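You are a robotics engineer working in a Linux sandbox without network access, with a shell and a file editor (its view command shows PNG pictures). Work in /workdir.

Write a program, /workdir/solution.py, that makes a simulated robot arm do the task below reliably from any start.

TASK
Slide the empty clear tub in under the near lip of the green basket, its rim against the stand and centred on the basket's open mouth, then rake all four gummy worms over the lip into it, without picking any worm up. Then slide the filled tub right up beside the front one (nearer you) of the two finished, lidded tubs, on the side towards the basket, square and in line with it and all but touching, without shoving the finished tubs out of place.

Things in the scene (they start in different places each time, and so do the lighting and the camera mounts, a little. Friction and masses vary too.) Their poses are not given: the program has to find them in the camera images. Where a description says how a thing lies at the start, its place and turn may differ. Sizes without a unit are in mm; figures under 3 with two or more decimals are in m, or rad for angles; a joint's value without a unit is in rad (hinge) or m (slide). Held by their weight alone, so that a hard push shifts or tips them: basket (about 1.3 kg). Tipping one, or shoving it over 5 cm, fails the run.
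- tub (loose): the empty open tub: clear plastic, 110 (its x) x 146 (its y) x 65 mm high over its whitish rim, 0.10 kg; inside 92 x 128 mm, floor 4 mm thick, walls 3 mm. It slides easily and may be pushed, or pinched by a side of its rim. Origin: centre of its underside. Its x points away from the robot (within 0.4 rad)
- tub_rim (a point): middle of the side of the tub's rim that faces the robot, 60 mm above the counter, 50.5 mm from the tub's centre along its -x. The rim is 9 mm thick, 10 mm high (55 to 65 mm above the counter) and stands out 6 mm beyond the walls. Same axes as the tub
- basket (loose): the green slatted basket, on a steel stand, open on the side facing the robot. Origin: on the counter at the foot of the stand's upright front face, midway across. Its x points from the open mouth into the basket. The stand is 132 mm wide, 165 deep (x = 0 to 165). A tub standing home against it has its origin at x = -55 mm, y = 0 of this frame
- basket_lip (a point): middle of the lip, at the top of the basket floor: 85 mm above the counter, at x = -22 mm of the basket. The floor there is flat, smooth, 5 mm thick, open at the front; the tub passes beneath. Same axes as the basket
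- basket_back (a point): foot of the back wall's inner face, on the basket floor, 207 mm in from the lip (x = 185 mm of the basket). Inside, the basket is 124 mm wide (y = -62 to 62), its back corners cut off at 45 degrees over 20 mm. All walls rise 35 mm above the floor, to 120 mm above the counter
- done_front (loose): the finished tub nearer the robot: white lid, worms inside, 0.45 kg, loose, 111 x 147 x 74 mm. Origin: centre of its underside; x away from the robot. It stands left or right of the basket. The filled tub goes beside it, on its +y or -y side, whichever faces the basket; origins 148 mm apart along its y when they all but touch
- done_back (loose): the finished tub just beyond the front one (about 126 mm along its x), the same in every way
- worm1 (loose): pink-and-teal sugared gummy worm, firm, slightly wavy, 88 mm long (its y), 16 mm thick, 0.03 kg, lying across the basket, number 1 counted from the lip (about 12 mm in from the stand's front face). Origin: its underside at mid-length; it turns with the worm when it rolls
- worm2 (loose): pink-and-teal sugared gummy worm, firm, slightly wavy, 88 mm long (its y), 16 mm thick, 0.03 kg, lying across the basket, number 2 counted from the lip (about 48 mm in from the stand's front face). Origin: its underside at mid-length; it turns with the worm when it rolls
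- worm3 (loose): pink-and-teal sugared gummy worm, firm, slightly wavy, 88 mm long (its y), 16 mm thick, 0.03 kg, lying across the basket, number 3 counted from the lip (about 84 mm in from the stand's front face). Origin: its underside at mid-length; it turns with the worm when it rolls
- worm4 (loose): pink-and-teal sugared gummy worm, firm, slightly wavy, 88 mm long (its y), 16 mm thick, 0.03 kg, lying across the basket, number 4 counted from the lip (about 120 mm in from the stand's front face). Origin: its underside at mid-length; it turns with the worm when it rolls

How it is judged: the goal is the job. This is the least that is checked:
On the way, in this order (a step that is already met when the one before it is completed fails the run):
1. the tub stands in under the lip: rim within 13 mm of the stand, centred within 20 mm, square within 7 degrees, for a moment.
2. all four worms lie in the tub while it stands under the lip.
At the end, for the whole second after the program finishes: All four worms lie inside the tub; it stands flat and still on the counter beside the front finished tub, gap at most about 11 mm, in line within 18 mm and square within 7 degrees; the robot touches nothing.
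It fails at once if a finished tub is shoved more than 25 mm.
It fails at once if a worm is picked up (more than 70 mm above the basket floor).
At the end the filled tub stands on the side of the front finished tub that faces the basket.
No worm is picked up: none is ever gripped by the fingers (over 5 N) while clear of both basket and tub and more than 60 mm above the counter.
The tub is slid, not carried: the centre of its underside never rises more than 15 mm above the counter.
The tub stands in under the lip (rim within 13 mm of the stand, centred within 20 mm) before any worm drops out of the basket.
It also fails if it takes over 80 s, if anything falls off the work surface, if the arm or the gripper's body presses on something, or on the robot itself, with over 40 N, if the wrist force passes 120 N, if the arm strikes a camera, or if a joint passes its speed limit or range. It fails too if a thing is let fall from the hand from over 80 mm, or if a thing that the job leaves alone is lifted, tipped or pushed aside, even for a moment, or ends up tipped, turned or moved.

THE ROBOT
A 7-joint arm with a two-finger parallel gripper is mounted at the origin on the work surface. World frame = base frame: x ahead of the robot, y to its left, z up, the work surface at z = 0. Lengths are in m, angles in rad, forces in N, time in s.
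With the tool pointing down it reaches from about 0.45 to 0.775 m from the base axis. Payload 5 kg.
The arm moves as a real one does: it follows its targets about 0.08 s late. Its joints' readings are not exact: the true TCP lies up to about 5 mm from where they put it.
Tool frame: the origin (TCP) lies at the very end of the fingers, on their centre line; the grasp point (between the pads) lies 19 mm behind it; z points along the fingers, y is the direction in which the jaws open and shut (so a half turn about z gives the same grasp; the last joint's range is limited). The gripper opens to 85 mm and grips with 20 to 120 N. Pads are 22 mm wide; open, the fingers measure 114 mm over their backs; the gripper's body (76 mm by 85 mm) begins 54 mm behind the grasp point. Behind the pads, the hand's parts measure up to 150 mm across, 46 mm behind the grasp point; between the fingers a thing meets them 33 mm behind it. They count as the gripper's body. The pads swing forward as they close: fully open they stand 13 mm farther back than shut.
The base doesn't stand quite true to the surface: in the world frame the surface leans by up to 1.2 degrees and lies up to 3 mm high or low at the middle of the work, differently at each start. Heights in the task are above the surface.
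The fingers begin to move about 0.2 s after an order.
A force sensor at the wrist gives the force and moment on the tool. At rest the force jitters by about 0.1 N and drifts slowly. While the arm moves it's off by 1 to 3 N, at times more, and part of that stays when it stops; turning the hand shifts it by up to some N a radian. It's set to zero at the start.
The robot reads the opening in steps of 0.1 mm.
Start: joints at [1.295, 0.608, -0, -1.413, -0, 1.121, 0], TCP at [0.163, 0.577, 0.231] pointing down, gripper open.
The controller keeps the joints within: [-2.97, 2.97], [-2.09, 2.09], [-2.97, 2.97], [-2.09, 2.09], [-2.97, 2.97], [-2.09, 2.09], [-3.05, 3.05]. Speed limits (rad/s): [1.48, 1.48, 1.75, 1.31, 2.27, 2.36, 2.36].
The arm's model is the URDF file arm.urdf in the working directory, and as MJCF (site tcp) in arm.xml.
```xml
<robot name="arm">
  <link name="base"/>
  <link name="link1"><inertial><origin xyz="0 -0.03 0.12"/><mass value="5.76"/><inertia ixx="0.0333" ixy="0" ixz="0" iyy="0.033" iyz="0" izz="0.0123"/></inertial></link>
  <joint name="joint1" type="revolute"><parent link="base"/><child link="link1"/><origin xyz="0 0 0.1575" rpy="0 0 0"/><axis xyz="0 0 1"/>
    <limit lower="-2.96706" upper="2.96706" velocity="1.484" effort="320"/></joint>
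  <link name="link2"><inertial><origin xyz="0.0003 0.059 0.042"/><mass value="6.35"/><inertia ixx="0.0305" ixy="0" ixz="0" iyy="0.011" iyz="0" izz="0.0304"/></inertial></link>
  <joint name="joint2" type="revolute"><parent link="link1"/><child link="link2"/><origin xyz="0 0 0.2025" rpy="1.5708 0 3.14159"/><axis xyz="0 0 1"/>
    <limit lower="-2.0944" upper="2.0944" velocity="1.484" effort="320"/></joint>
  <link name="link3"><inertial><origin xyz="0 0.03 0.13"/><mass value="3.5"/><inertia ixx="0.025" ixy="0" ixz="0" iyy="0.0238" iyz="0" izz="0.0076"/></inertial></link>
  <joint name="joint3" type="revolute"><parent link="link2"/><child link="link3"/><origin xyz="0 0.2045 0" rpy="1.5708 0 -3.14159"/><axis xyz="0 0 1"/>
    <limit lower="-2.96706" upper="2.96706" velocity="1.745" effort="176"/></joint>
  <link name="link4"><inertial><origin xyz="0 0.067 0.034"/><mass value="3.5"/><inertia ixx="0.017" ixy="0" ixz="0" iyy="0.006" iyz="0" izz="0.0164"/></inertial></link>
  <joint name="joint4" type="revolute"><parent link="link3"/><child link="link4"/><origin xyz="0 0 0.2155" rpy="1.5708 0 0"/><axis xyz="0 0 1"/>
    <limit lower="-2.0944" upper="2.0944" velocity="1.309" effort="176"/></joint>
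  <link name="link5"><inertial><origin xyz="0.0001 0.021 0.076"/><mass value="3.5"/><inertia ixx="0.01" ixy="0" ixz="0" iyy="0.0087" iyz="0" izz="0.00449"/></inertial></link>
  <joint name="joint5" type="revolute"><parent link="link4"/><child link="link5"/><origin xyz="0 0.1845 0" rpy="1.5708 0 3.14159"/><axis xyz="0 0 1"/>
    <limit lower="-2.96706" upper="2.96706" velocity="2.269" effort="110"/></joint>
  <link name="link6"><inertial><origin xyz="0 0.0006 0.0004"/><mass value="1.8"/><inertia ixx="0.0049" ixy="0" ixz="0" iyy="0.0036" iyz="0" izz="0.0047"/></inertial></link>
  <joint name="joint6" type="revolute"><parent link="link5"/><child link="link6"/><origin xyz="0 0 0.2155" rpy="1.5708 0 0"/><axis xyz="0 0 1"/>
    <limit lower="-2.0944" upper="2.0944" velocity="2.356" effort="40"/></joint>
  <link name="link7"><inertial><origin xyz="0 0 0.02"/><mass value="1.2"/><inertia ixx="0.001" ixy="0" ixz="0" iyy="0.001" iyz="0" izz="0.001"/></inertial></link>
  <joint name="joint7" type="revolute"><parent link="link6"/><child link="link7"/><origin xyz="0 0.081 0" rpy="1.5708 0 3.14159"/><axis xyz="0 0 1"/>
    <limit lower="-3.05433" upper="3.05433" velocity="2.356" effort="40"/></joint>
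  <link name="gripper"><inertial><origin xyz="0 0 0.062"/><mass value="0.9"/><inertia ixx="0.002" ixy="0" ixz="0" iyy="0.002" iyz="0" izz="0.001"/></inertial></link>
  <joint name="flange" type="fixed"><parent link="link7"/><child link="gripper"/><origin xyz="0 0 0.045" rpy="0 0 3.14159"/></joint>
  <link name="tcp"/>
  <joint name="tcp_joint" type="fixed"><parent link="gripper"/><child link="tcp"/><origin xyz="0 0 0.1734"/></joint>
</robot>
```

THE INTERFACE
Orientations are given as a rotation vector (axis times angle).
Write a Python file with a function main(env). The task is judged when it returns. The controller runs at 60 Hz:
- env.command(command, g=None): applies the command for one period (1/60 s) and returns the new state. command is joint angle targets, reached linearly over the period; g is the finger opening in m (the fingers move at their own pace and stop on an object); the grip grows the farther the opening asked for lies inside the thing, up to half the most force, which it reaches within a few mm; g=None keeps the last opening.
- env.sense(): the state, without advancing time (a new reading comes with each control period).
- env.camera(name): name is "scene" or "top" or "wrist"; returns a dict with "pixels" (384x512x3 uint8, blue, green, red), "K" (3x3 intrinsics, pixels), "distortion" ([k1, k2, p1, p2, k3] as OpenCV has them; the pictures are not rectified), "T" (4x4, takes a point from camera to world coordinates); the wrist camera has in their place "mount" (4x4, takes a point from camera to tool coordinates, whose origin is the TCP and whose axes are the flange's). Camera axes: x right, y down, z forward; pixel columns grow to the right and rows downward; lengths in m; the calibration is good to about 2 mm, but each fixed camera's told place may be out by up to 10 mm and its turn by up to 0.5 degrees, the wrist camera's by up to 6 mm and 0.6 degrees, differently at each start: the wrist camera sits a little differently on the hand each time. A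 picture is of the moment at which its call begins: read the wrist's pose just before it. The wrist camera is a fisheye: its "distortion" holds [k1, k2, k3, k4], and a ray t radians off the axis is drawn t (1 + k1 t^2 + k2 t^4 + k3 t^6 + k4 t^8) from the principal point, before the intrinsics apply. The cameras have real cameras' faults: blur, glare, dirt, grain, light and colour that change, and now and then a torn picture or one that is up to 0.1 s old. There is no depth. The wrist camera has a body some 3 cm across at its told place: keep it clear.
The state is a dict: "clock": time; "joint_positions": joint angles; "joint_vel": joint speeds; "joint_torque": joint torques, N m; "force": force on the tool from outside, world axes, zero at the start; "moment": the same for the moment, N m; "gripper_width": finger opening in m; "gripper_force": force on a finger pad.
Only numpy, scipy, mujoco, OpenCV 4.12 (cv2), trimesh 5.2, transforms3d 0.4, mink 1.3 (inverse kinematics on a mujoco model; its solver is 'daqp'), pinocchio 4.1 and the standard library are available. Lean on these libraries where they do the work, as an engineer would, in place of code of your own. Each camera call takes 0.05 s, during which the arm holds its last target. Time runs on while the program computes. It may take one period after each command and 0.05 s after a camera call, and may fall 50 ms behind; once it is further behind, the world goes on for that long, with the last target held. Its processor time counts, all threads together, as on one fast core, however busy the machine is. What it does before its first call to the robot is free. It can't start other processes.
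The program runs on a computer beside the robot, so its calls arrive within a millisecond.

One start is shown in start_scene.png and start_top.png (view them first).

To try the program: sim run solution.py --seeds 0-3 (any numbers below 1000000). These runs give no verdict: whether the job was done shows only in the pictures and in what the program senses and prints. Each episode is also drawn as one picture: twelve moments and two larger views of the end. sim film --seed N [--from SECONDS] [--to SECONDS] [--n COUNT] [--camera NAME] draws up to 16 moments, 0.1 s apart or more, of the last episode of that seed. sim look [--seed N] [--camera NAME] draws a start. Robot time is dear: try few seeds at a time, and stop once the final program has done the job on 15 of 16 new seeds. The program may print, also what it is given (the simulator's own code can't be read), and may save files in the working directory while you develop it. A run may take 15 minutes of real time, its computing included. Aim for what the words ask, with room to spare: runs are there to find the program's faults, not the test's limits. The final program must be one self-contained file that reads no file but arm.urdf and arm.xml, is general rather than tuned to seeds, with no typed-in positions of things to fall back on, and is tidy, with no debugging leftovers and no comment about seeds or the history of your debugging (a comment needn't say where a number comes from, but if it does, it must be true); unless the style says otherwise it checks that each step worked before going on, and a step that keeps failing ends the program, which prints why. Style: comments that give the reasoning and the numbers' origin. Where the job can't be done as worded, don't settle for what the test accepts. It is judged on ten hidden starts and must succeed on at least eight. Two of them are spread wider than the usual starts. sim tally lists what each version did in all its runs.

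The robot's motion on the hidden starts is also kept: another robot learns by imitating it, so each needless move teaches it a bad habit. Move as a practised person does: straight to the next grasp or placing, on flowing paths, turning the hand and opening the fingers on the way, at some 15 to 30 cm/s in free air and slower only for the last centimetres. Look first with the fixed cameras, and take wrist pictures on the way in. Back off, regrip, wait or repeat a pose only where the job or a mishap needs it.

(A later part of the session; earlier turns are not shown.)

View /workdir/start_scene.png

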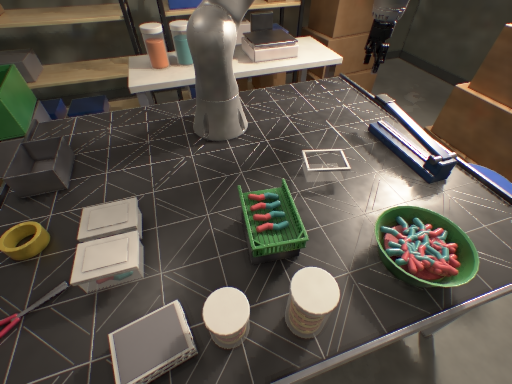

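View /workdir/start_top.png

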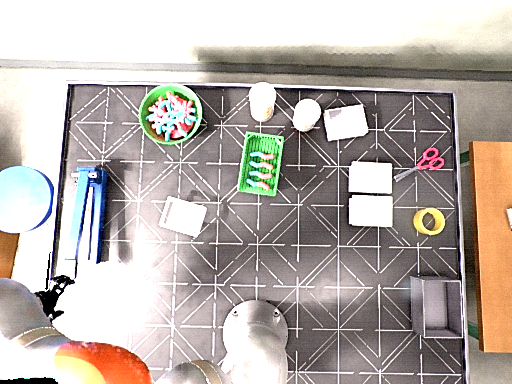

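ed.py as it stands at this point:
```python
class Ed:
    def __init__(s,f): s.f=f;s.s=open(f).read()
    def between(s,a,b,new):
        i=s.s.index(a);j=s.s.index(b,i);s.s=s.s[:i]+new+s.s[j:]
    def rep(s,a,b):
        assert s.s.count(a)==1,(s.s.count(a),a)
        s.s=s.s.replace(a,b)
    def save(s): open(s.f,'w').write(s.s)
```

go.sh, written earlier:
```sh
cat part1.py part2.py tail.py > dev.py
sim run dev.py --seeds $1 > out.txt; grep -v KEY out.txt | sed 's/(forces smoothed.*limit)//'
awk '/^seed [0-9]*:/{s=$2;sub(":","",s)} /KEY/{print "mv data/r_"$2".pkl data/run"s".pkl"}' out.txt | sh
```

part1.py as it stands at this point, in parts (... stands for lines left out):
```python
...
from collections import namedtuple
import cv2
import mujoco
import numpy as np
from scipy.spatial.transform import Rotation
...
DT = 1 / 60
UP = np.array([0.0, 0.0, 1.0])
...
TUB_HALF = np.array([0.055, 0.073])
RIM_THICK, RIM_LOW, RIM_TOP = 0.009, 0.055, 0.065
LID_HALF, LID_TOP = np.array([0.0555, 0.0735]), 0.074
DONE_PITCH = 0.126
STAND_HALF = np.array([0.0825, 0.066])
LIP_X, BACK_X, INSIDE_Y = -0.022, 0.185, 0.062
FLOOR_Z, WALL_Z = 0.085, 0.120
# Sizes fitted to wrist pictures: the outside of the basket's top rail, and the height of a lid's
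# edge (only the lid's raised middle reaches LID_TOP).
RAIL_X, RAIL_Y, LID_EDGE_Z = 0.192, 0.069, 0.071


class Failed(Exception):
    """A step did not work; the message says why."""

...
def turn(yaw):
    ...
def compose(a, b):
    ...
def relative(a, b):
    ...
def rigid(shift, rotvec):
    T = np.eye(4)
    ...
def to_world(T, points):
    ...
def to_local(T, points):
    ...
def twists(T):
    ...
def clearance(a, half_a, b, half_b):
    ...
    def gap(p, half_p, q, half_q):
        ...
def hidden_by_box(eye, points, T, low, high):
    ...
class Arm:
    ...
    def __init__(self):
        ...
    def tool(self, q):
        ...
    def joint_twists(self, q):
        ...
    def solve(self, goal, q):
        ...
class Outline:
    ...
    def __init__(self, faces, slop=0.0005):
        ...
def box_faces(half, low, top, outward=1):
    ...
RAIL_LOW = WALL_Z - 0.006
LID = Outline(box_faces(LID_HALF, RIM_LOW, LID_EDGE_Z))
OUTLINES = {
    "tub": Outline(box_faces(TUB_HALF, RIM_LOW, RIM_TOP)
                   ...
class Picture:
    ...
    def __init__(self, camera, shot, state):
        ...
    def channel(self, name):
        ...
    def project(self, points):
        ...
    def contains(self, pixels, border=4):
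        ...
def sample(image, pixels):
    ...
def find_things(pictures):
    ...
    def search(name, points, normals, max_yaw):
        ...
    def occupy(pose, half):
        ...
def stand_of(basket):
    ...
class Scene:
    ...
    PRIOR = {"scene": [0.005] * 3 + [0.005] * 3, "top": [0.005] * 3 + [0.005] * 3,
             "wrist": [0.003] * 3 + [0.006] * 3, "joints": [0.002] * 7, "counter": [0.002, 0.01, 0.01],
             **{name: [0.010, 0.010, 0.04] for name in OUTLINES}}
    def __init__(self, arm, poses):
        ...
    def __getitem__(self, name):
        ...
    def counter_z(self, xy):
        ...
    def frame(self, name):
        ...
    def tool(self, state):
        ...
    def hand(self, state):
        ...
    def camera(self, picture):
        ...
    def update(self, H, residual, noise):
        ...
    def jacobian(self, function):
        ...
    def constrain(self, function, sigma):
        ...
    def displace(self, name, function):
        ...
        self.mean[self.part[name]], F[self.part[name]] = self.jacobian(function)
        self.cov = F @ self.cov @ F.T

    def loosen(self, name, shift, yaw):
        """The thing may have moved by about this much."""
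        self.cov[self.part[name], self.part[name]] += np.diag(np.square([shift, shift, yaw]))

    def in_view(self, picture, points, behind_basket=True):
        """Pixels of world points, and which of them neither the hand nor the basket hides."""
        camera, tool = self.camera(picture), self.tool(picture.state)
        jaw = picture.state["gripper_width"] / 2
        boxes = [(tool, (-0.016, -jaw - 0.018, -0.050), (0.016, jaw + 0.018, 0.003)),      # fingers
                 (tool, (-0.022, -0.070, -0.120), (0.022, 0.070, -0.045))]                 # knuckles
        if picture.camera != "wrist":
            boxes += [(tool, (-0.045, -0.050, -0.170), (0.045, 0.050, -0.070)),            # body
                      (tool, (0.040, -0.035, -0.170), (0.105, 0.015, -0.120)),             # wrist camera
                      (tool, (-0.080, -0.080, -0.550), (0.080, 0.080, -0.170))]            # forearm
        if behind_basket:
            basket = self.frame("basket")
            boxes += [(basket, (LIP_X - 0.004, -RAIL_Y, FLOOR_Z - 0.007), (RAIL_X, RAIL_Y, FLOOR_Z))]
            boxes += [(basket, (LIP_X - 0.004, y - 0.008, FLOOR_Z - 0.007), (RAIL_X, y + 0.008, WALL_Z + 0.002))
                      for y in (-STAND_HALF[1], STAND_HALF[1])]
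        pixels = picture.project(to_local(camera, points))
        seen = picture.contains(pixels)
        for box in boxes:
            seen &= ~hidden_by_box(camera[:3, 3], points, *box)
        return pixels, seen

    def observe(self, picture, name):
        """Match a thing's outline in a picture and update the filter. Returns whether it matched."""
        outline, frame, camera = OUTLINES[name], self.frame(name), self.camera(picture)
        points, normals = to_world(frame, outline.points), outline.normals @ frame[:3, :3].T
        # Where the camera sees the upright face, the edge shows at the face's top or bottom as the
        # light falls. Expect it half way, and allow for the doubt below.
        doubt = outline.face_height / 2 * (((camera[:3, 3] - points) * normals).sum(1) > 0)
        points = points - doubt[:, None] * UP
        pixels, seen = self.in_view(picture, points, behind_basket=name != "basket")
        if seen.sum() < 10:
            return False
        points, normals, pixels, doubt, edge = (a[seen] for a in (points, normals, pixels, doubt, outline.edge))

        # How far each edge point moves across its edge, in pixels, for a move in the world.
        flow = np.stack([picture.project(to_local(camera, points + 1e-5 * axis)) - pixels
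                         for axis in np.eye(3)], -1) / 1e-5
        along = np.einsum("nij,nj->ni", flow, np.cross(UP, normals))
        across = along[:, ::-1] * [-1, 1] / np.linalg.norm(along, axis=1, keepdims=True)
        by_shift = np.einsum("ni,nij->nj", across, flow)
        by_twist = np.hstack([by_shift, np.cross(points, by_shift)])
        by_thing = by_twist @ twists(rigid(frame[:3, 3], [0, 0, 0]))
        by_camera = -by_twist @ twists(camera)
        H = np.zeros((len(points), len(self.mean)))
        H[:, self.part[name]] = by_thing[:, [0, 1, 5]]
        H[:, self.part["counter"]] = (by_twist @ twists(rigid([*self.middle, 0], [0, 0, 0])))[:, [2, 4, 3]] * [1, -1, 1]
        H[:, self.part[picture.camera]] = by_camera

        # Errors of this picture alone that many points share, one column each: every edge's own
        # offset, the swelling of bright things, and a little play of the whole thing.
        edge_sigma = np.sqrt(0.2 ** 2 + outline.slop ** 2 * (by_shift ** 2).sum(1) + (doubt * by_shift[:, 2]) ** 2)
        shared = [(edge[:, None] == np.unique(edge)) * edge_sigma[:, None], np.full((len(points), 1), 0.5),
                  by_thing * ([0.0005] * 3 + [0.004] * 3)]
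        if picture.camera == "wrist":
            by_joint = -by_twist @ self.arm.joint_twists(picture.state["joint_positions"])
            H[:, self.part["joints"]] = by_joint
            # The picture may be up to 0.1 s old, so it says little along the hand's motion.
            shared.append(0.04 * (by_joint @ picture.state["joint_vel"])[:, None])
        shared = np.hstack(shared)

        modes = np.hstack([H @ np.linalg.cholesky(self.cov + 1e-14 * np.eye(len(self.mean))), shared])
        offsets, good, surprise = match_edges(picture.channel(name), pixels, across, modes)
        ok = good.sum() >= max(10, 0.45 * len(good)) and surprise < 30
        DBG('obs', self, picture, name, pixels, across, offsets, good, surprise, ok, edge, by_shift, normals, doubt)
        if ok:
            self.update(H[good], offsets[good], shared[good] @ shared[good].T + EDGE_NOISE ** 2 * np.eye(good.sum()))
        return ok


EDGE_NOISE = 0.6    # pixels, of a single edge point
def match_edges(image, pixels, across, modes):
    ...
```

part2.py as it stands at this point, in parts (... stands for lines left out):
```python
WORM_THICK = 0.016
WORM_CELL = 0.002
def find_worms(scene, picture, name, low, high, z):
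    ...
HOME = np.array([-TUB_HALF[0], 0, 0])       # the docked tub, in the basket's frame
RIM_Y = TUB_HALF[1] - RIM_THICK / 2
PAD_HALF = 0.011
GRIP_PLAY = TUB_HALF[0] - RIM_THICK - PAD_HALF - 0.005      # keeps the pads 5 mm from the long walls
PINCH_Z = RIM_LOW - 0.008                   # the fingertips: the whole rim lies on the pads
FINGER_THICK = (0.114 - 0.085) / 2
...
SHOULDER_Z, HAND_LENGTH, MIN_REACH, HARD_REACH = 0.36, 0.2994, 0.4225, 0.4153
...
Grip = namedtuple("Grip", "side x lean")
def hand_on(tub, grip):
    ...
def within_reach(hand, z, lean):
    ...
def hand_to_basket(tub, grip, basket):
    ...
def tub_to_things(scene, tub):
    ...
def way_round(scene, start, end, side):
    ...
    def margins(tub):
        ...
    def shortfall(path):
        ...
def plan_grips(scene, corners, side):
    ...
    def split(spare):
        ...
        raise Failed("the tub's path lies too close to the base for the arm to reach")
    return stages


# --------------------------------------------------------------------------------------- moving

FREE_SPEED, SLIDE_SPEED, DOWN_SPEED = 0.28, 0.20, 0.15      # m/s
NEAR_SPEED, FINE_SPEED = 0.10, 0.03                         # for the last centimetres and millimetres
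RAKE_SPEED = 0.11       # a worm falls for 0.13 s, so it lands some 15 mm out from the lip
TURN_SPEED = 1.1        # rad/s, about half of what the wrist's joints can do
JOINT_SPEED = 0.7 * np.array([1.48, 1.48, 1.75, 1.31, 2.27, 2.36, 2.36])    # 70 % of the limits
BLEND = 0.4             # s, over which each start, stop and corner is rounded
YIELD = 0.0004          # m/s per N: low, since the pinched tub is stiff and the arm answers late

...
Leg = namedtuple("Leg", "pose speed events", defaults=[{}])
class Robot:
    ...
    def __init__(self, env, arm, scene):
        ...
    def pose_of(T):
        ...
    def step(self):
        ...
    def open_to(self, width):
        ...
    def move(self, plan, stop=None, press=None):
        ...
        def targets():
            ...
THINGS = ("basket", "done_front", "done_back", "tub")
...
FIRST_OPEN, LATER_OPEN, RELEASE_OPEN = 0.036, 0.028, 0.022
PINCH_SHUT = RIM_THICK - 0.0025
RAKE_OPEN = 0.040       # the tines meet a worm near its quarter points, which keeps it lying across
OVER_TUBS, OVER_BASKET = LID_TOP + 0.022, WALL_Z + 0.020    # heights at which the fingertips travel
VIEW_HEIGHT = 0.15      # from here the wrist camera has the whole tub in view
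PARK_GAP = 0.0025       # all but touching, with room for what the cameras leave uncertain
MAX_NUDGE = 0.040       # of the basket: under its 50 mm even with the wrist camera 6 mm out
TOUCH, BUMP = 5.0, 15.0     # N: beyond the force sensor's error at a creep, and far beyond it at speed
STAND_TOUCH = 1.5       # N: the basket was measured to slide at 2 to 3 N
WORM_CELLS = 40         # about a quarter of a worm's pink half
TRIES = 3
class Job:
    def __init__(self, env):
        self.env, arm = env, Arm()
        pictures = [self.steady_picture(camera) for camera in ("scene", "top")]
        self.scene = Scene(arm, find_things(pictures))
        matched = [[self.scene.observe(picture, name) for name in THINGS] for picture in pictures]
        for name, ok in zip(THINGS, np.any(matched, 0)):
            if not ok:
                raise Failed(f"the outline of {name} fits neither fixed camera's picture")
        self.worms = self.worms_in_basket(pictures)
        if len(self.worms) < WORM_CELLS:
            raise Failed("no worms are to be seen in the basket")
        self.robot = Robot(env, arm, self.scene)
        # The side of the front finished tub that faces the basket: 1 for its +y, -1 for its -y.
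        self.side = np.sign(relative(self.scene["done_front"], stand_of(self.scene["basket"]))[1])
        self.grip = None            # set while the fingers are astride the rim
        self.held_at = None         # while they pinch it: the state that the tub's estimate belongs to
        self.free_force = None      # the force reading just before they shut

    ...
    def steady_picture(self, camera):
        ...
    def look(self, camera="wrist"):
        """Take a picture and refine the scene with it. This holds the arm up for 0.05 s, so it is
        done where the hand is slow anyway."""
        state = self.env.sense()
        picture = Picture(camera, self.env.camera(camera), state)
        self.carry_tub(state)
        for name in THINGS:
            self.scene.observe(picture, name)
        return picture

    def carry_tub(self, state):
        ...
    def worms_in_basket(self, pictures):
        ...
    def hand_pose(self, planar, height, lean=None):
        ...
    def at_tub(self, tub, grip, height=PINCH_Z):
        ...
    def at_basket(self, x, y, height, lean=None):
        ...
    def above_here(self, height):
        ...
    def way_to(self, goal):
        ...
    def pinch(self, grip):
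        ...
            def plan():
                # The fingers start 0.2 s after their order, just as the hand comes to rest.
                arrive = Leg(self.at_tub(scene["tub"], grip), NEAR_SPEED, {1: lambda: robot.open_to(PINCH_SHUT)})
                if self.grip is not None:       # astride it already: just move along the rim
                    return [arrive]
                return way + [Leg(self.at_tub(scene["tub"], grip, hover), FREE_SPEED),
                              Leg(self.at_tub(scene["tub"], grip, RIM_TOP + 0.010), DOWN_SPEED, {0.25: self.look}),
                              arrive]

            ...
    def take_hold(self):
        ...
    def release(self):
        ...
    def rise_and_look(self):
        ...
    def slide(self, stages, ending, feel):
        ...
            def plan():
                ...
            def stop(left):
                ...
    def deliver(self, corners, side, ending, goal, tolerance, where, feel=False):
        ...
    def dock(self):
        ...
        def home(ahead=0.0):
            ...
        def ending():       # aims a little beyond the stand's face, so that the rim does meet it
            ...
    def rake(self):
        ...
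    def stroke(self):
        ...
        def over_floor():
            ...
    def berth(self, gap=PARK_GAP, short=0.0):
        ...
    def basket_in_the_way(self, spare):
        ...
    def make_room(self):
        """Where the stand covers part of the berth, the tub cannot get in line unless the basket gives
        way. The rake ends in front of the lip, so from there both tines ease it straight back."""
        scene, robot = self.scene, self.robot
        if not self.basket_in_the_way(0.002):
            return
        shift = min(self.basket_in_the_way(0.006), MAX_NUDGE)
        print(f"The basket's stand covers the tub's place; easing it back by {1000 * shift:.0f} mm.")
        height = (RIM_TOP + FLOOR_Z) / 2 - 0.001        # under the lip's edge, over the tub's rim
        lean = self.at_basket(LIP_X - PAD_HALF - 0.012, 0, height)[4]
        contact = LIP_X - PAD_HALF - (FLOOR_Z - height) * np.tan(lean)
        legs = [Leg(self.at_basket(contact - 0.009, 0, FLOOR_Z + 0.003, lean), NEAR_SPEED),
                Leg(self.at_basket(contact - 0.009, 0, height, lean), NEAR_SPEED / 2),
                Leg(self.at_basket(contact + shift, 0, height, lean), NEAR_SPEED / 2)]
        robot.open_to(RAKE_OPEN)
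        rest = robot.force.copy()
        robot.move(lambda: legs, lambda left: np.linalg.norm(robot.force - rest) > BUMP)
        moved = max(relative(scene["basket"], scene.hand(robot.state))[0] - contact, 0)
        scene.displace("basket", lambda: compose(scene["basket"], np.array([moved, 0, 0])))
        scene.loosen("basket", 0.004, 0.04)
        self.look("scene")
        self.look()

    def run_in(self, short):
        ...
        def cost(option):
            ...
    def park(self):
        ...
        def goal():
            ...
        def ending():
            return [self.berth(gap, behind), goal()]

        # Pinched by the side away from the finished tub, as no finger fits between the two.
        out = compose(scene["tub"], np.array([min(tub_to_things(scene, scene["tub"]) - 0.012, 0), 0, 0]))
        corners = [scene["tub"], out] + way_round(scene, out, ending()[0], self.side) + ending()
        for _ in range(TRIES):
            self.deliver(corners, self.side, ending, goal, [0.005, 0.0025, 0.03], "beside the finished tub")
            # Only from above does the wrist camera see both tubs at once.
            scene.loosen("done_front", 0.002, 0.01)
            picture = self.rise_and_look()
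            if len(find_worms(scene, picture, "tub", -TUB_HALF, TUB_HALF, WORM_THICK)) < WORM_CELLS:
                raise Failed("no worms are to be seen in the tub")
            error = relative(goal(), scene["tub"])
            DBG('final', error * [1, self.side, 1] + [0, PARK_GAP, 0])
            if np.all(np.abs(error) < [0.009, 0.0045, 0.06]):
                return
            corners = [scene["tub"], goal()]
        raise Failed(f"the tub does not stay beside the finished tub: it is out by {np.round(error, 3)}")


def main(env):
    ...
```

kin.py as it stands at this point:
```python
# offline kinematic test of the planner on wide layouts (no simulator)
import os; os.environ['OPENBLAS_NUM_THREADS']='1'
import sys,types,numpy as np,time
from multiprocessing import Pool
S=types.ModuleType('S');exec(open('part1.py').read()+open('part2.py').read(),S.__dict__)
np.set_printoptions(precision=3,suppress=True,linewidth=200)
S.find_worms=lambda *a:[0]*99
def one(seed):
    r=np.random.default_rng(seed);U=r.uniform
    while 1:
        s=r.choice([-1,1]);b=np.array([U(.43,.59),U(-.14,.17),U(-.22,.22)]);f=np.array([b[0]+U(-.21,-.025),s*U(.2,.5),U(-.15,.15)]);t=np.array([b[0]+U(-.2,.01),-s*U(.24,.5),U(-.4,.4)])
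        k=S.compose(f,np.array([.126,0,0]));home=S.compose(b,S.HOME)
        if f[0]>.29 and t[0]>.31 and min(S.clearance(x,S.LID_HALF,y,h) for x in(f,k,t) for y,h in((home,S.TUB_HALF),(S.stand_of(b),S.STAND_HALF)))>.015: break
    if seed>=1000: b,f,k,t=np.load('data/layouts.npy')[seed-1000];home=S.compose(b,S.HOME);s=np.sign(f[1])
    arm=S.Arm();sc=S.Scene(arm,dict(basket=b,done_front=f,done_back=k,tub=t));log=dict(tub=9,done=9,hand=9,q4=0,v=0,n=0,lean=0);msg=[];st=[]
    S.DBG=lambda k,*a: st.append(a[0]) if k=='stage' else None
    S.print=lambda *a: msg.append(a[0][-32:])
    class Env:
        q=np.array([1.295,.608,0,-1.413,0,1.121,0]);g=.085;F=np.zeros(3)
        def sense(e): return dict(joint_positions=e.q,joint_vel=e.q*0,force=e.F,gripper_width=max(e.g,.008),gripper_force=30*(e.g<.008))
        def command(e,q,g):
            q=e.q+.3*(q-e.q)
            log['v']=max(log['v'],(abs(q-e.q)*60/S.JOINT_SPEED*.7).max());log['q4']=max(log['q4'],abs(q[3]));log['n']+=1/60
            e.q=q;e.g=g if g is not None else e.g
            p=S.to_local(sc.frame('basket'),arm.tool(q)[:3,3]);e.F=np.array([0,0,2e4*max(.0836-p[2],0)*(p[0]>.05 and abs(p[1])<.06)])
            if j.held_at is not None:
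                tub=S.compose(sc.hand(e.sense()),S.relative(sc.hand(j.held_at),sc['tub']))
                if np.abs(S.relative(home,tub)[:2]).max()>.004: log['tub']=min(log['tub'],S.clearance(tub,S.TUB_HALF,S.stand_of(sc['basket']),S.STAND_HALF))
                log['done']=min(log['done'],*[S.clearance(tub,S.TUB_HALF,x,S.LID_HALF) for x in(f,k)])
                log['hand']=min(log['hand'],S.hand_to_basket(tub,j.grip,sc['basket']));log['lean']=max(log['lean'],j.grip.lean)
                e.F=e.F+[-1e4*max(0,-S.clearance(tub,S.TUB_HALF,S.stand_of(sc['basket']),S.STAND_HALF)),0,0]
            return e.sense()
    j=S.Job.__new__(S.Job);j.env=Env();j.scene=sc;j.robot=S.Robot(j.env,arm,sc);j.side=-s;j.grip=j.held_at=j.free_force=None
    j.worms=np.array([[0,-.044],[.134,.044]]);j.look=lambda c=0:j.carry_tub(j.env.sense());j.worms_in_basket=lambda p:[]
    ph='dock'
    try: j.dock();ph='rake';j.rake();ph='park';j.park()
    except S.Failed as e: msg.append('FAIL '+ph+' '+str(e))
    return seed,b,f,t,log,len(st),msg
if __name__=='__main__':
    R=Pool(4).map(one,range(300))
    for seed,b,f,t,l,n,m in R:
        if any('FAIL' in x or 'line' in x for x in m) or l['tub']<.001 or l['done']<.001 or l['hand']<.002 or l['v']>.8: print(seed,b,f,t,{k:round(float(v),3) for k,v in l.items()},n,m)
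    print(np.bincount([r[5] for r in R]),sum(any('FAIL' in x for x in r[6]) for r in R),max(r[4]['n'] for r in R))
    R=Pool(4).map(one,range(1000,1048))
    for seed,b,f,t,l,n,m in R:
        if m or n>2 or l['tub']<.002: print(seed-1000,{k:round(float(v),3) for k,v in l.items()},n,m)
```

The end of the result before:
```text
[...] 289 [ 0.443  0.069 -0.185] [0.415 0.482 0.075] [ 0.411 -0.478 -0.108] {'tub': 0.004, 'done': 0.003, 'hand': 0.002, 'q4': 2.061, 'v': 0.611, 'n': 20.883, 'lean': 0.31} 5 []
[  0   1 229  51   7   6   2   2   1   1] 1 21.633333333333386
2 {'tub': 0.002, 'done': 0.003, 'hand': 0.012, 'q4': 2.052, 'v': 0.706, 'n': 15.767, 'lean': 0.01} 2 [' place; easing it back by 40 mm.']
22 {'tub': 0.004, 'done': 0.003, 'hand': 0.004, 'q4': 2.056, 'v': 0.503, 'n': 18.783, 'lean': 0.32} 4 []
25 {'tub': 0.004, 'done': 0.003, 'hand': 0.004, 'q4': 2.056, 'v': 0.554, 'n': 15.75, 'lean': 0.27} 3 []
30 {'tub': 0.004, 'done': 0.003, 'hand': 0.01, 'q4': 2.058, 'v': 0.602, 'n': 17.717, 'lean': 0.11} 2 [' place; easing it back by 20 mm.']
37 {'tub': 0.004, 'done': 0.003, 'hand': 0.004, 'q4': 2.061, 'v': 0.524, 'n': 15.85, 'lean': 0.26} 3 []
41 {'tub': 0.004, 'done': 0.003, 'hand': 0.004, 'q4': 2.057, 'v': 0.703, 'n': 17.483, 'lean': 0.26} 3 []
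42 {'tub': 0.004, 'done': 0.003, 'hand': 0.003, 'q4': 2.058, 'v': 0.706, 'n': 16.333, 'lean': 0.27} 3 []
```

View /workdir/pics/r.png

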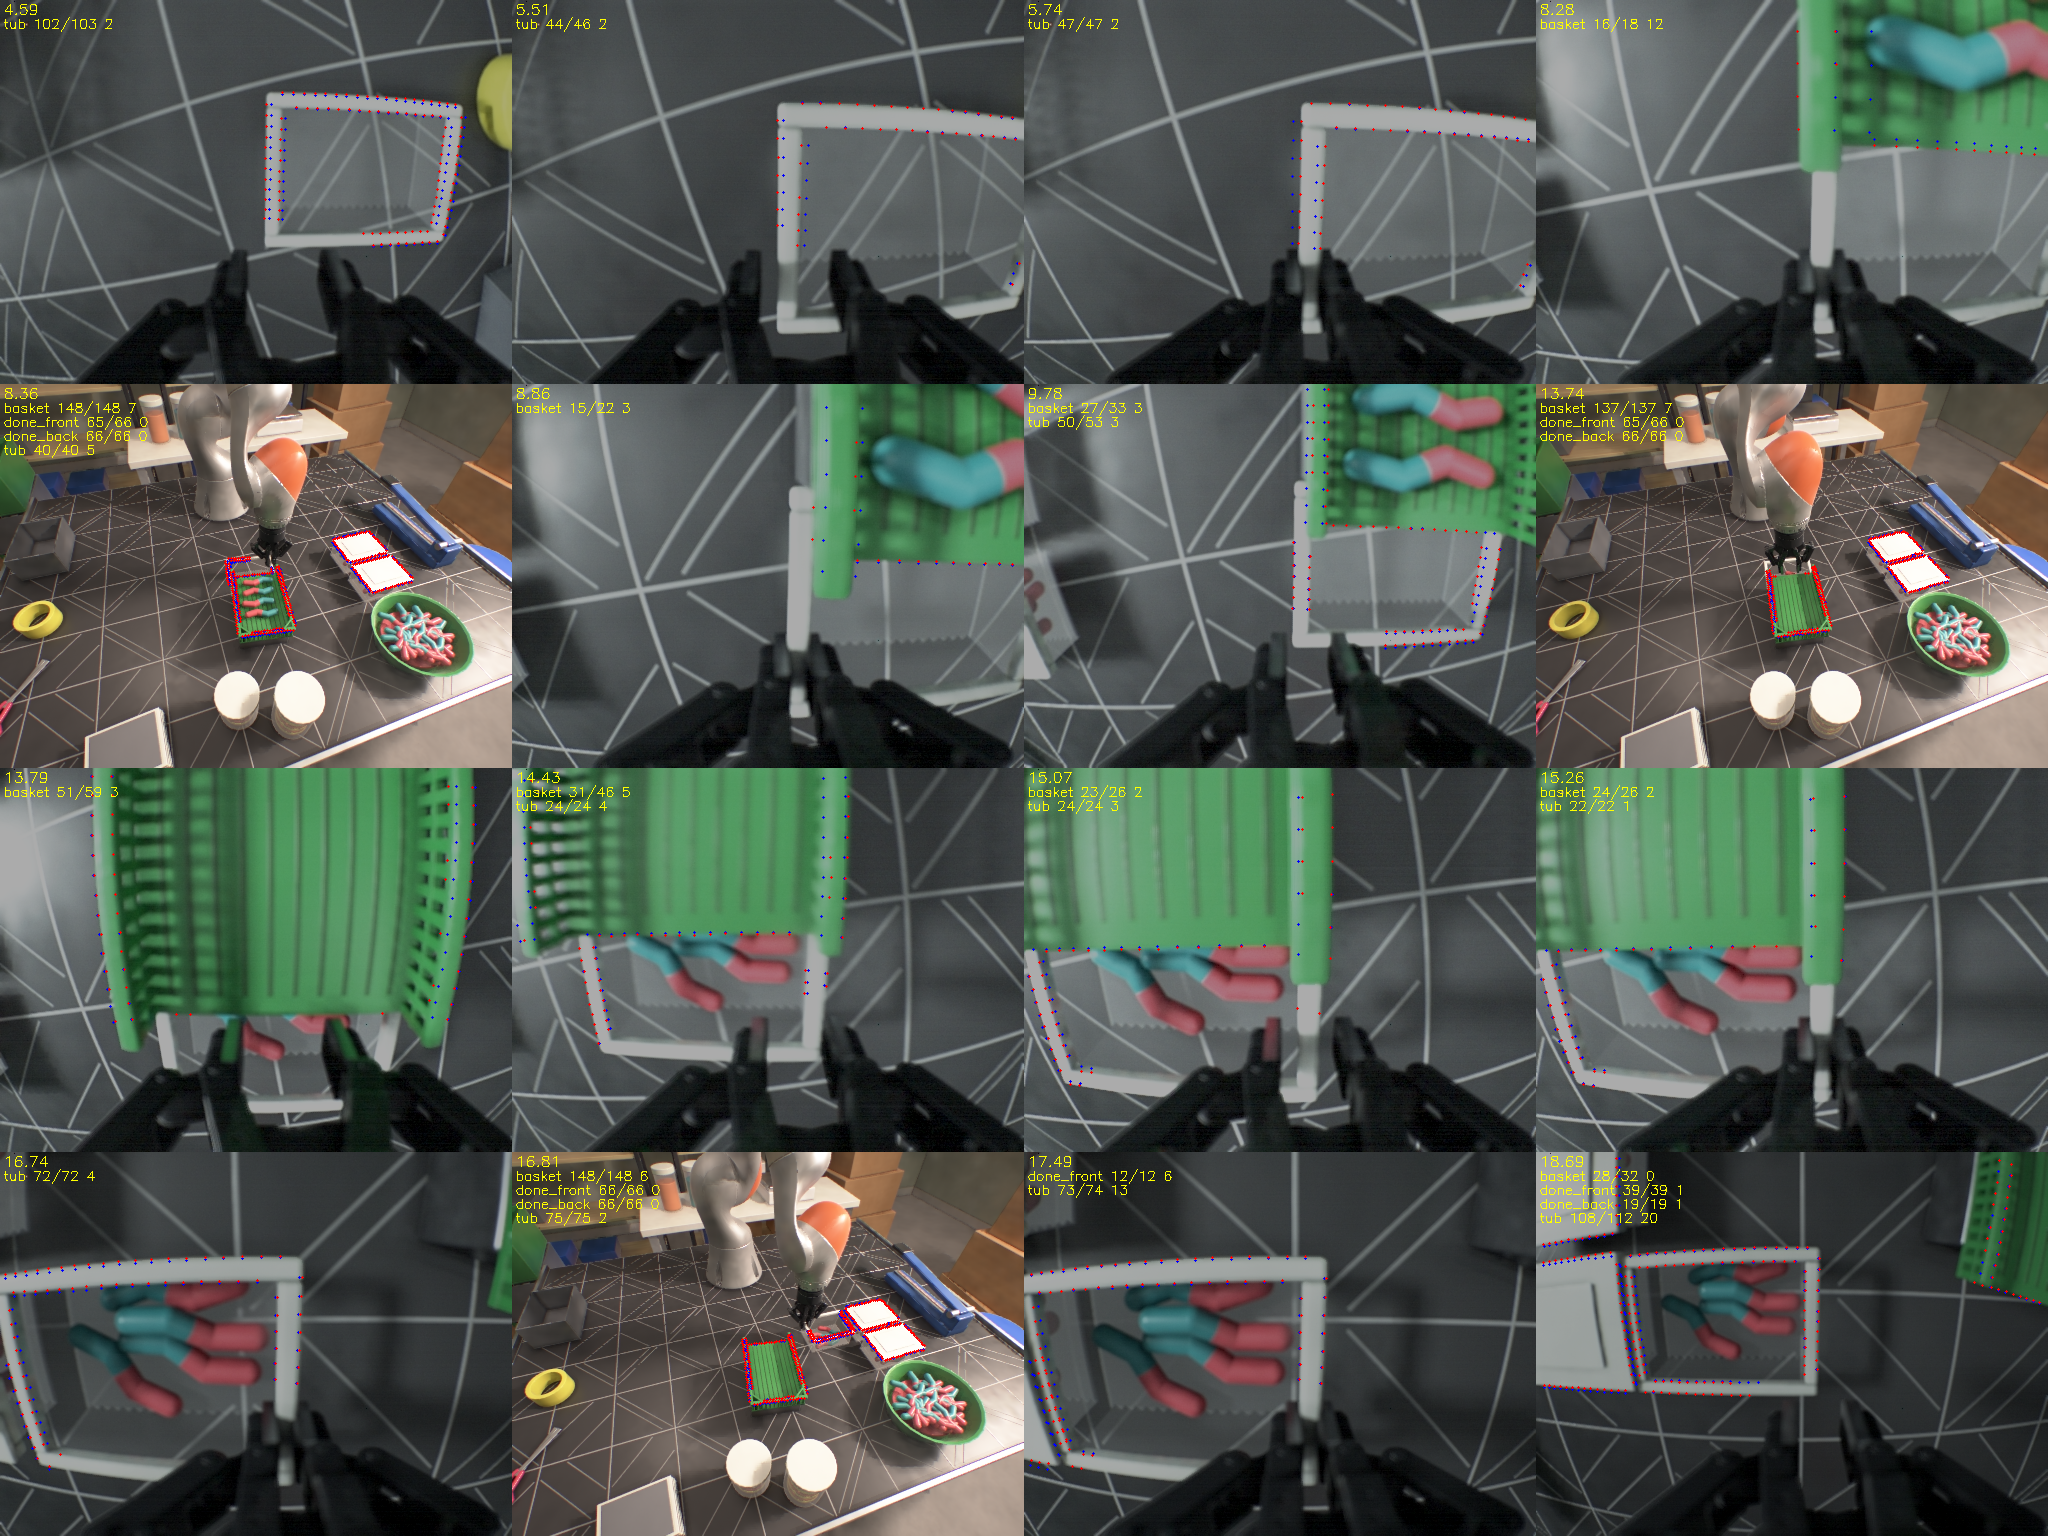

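```bash
cd /workdir; python - <<'E'
from ed import Ed
e=Ed('part1.py')
e.rep('''    def in_view(self''','''    def drift(self):
        """The arm's error is not quite a fixed offset of each joint, so those may wander a little."""
        self.cov[self.part["joints"], self.part["joints"]] += 0.0004 ** 2 * np.eye(7)

    def in_view(self''')
e.rep("# Sizes fitted to wrist pictures: the outside of the basket's top rail, and the height of a lid's\n# edge","# Sizes estimated from pictures: the outside of the basket's top rail, and the height of a lid's\n# edge")
e.save()
e=Ed('part2.py')
e.rep("        self.carry_tub(state)\n        for name","        self.carry_tub(state)\n        self.scene.drift()\n        for name")
e.save()
E
cp tail.py tail0.py; cat >> tail.py <<'E'

_n={'rise':0,'stroke':0,'park':0}
_at=Job.at_tub; _ab=Job.at_basket; _rl=Job.rise_and_look; _st=Job.stroke; _be=Job.berth; _de=Job.deliver
def at(s,tub,g,h=PINCH_Z): return _at(s,tub+[0,.021*(_n['rise']==0),0],g,h)
def rl(s): _n['rise']+=1; return _rl(s)
def st(s): _n['stroke']+=1; return _st(s)
def ab(s,x,*a): return _ab(s,max(x,.03) if _n['stroke']==1 else x,*a)
def be(s,gap=PARK_GAP,short=0.): return _be(s,gap+.010*(_n['park']<2),short)
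def de(s,*a,**k): _de(s,*a,**k); _n['park']+=1
Job.at_tub=at;Job.at_basket=ab;Job.rise_and_look=rl;Job.stroke=st;Job.berth=be;Job.deliver=de
E
sh go.sh 30; cp tail0.py tail.py; python an.py 30; cp $(grep -o '/workdir/pics/film.*png' out.txt) pics/last.png
```

View /workdir/pics/last.png

```text
seed 30: ran (25.27 s, 0.25 s of it while the program computed)
  peaks : {'wrist_N': 87.48, 'joint_speed': 0.64}
  printed:
    0.00 worms scene basket 875
    0.00 worms top basket 825
    0.00 stage [ 1.    -0.025  0.11 ] 3
    The fingers missed the rim; looking again.
    7.52 shut 11.0 0.0076 54.934 [-0.0003  0.0003  0.0006]
    11.08 stopped 1.0
    11.08 settle [ 0.0004  0.0003 -0.005 ]
    13.73 touch 1.0 [0.0004] 0.158 0.0 0.04 [0.13 0.01]
    15.33 worms scene basket 0
    15.33 worms wrist basket 0
    The basket's stand covers the tub's place; easing it back by 21 mm.
    15.82 stage [-1. -0.  0.] 3
    17.03 nomatch wrist tub 23 63 7
    17.68 nomatch wrist tub 21 68 4
    17.87 shut 8.0 0.0076 54.1495 [-0. -0. -0.]
    17.87 nomatch wrist tub 23 68 3
    18.37 nomatch wrist tub 25 68 2
    19.12 stopped 0.0
    19.12 nomatch wrist tub 26 67 12
    19.12 settle [ 0.0001 -0.0001 -0.    ]
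    20.32 nomatch wrist basket 14 41 3
    20.32 nomatch wrist tub 35 106 8
    20.32 worms wrist tub 481
    20.32 final [-0.001   0.0133 -0.0042]
    20.32 stage [-1. -0.  0.] 1
    20.70 nomatch wrist basket 15 41 4
    20.70 nomatch wrist tub 37 90 10
    21.60 nomatch wrist tub 28 67 9
    21.78 shut 8.0 0.0076 54.1457 [ 0.  0. -0.]
    21.78 nomatch wrist tub 28 67 9
    22.72 stopped 0.0
    22.72 nomatch wrist tub 25 68 2
    22.72 settle [0.0003 0.0003 0.0028]
    23.92 nomatch wrist basket 12 41 3
    23.92 nomatch wrist tub 36 105 9
    23.92 worms wrist tub 483
    23.92 final [-0.0007  0.003  -0.0025]
seed 30 drawn, picture: /workdir/pics/film_57_30.png
1 run
```

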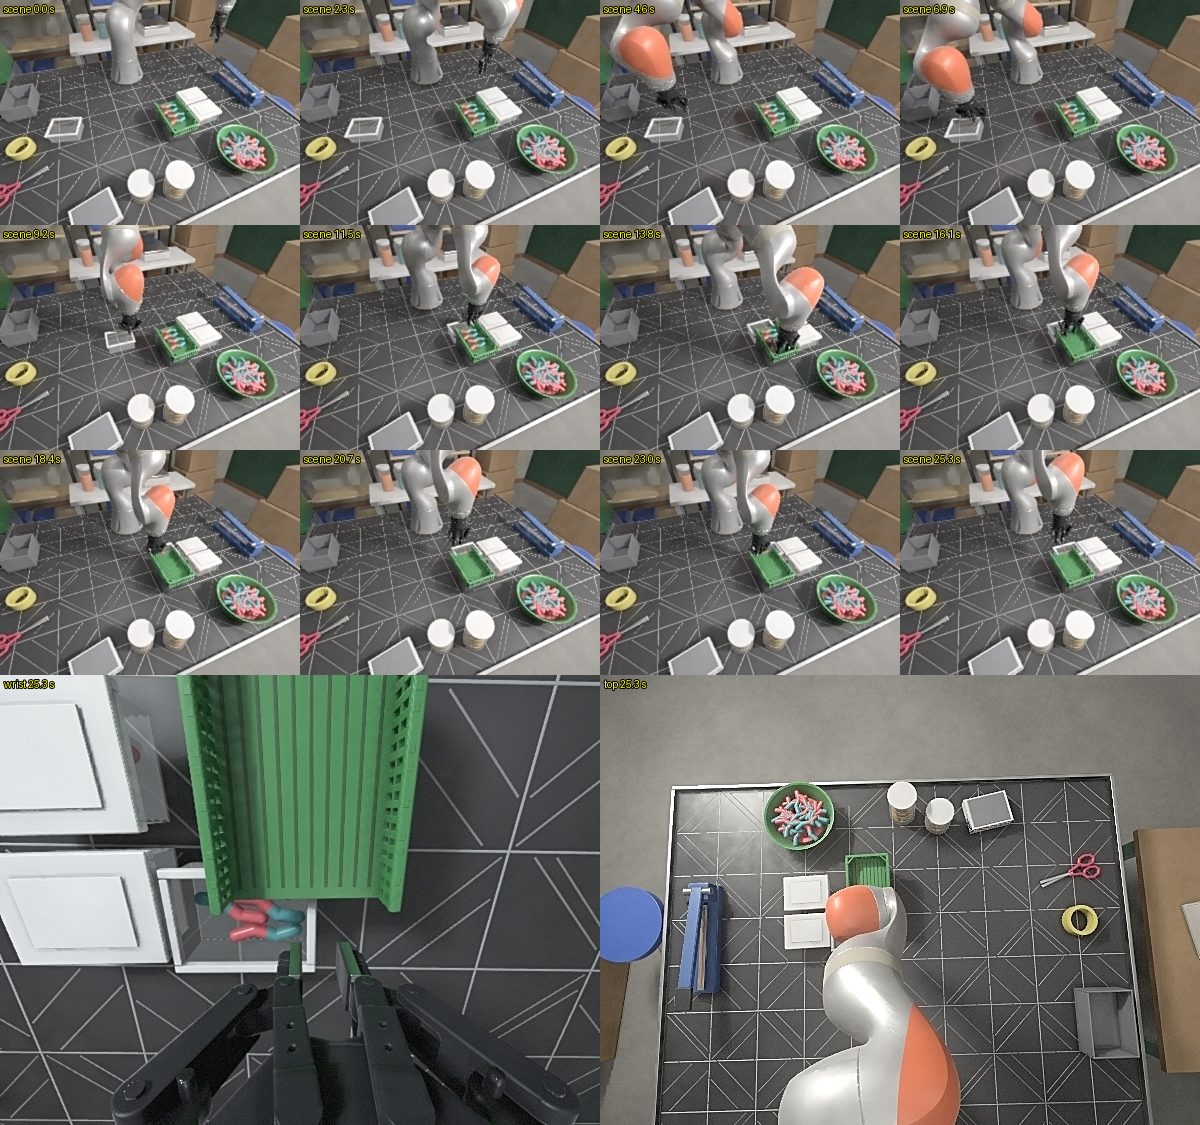

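```bash
cd /workdir; python - <<'E'
import pickle,numpy as np
L=pickle.load(open('data/run30.pkl','rb'))
print([(round(c[2]['clock'],2),int(np.linalg.norm(c[2]['force']))) for c in L['cmd'] if np.linalg.norm(c[2]['force'])>30])
from ed import Ed
e=Ed('part1.py')
e.rep('''    def observe(self, picture, name):
        """Match a thing's outline in a picture and update the filter. Returns whether it matched."""
''','''    def observe(self, picture, name):
        """Refine the filter with a thing's outline in a picture. Returns whether it was found.

        A thing that is in view but does not fit may have been knocked, so it is sought again farther
        afield. There it has to fit well, as the cause may also be glare or a torn picture.
        """
        found = self.match(picture, name, 0.45, 10)
        if found is False:
            cov = self.cov.copy()
            self.loosen(name, 0.008, 0.06)
            found = self.match(picture, name, 0.75, 30)
            DBG('reacq '+name, bool(found))
            if not found:
                self.cov = cov
        return bool(found)

    def match(self, picture, name, least_share, least_points):
        """Update the filter if enough of the outline fits. Returns whether it did; None if out of view."""
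''')
e.rep('''        if seen.sum() < 10:
            return False''','''        if seen.sum() < least_points:
            return None''')
e.rep("ok = good.sum() >= max(10, 0.45 * len(good)) and surprise < 30","ok = bool(good.sum() >= max(least_points, least_share * len(good)) and surprise < 30)")
e.save()
e=Ed('part2.py')
e.rep('''        for name in THINGS:
            self.scene.observe(picture, name)
''','''        self.seen |= {name for name in THINGS if self.scene.observe(picture, name)}
''')
e.rep("        self.grip = None            # set","        self.seen = set()           # the things that look() has found since this was last emptied\n        self.grip = None            # set")
e.rep('''moved = max(relative(scene["basket"], scene.hand(robot.state))[0] - contact, 0)''','''moved = np.clip(relative(scene["basket"], scene.hand(robot.state))[0] - contact, 0, shift)''')
e.rep('''            picture = self.rise_and_look()
            if len(find_worms(scene, picture, "tub", -TUB_HALF, TUB_HALF, WORM_THICK)) < WORM_CELLS:
''','''            self.seen.clear()
            pictures = [self.rise_and_look(), self.look("scene")]
            if not self.seen >= {"tub", "done_front"}:
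                raise Failed("the cameras do not show the tub beside the finished one")
            if all(len(find_worms(scene, picture, "tub", -TUB_HALF, TUB_HALF, WORM_THICK)) < WORM_CELLS
                   for picture in pictures):
''')
e.rep('''0.0045, 0.06]):
                return
''','''0.0045, 0.06]):
                x, y, yaw = relative(self.berth(0), scene["tub"])
                print(f"Done: gap {1000 * y * self.side:.1f} mm, {1000 * abs(x):.1f} mm out of line, "
                      f"{np.degrees(abs(yaw)):.1f} degrees off square.")
                return
''')
e.rep("NEAR_SPEED, FINE_SPEED = 0.10, 0.03 ","NEAR_SPEED, FINE_SPEED = 0.07, 0.03 ")
e.rep("RIM_TOP + 0.010), DOWN","RIM_TOP + 0.012), DOWN")
e.s=e.s.replace("NEAR_SPEED / 2","NEAR_SPEED")
e.rep("contact + shift, 0, height, lean), NEAR_SPEED)","contact + shift, 0, height, lean), 1.5 * FINE_SPEED)")
e.save()
e=Ed('kin.py');e.rep("j.look=lambda c=0:j.carry_tub(j.env.sense())","j.seen=set();j.look=lambda c=0:(j.seen.update(S.THINGS),j.carry_tub(j.env.sense()))");e.rep("S.print=lambda *a: msg","S.print=lambda *a: 'Done' in a[0] or msg");e.save()
E
cat >> tail.py <<'E'

_n={'rise':0,'stroke':0,'park':0,'in':0}
_at=Job.at_tub; _ab=Job.at_basket; _rl=Job.rise_and_look; _st=Job.stroke; _be=Job.berth; _de=Job.deliver; _pa=Job.park
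def at(s,tub,g,h=PINCH_Z): return _at(s,tub+[0,.021*(_n['rise']==0),0],g,h)
def rl(s): _n['rise']+=1; return _rl(s)
def st(s):
    _n['stroke']+=1; _n['in']=_n['stroke']; r=_st(s); _n['in']=0; return r
def ab(s,x,*a): return _ab(s,max(x,.075) if _n['in']==1 else x,*a)
def be(s,gap=PARK_GAP,short=0.): return _be(s,gap+.010*(_n['park']<2),short)
def de(s,*a,**k): _de(s,*a,**k); _n['park']+=1
def pa(s): s.scene.mean[s.scene.part['tub']]+=[-.009,.010,0]; _pa(s)
Job.at_tub=at;Job.at_basket=ab;Job.rise_and_look=rl;Job.stroke=st;Job.berth=be;Job.deliver=de;Job.park=pa
E
sh go.sh 30; cp tail0.py tail.py; python an.py 30; cp $(grep -o '/workdir/pics/film.*png' out.txt) pics/last.png
```

View /workdir/pics/last.png

```text
[(5.05, 55), (5.07, 139), (5.08, 129), (5.1, 80), (5.12, 52), (5.13, 39), (5.15, 31), (15.8, 47), (15.82, 87), (16.15, 30), (16.17, 31)]
seed 30: ran (27.92 s, 0.25 s of it while the program computed)
  peaks : {'wrist_N': 79.91, 'joint_speed': 0.59}
  printed:
    0.00 worms scene basket 875
    0.00 worms top basket 825
    0.00 stage [ 1.    -0.025  0.11 ] 3
    The fingers missed the rim; looking again.
    7.72 shut 11.0 0.0076 54.8848 [-0.0003  0.0001  0.0007]
    11.28 stopped 1.0
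    11.28 settle [ 0.0005 -0.0001 -0.004 ]
    13.95 touch 1.0 [0.0001] 0.158 0.0 0.04 [0.13 0.01]
    15.13 worms scene basket 0
    15.13 worms wrist basket 0
    The basket's stand covers the tub's place; easing it back by 21 mm.
    18.18 stage [-1.   -0.02  0.08] 3
    19.70 nomatch wrist tub 20 50 6
    19.70 reacq tub 1.0
    19.88 shut 8.0 0.0076 53.8243 [ 0.0076 -0.0082  0.0067]
    21.22 stopped 0.0
    21.22 settle [ 0.0001 -0.0004  0.0032]
    22.42 worms wrist tub 418
    22.42 final [0.0007 0.0134 0.0036]
    22.42 stage [-1.    -0.015  0.   ] 1
    24.37 shut 8.0 0.0076 54.1078 [0.0004 0.0001 0.0013]
    25.32 stopped 0.0
    25.32 settle [ 0.      0.0001 -0.0021]
    26.52 worms wrist tub 447
    26.52 final [-0.0006  0.0019 -0.0058]
    Done: gap 1.9 mm, 0.6 mm out of line, 0.3 degrees off square.
seed 30 drawn, picture: /workdir/pics/film_58_30.png
1 run
```

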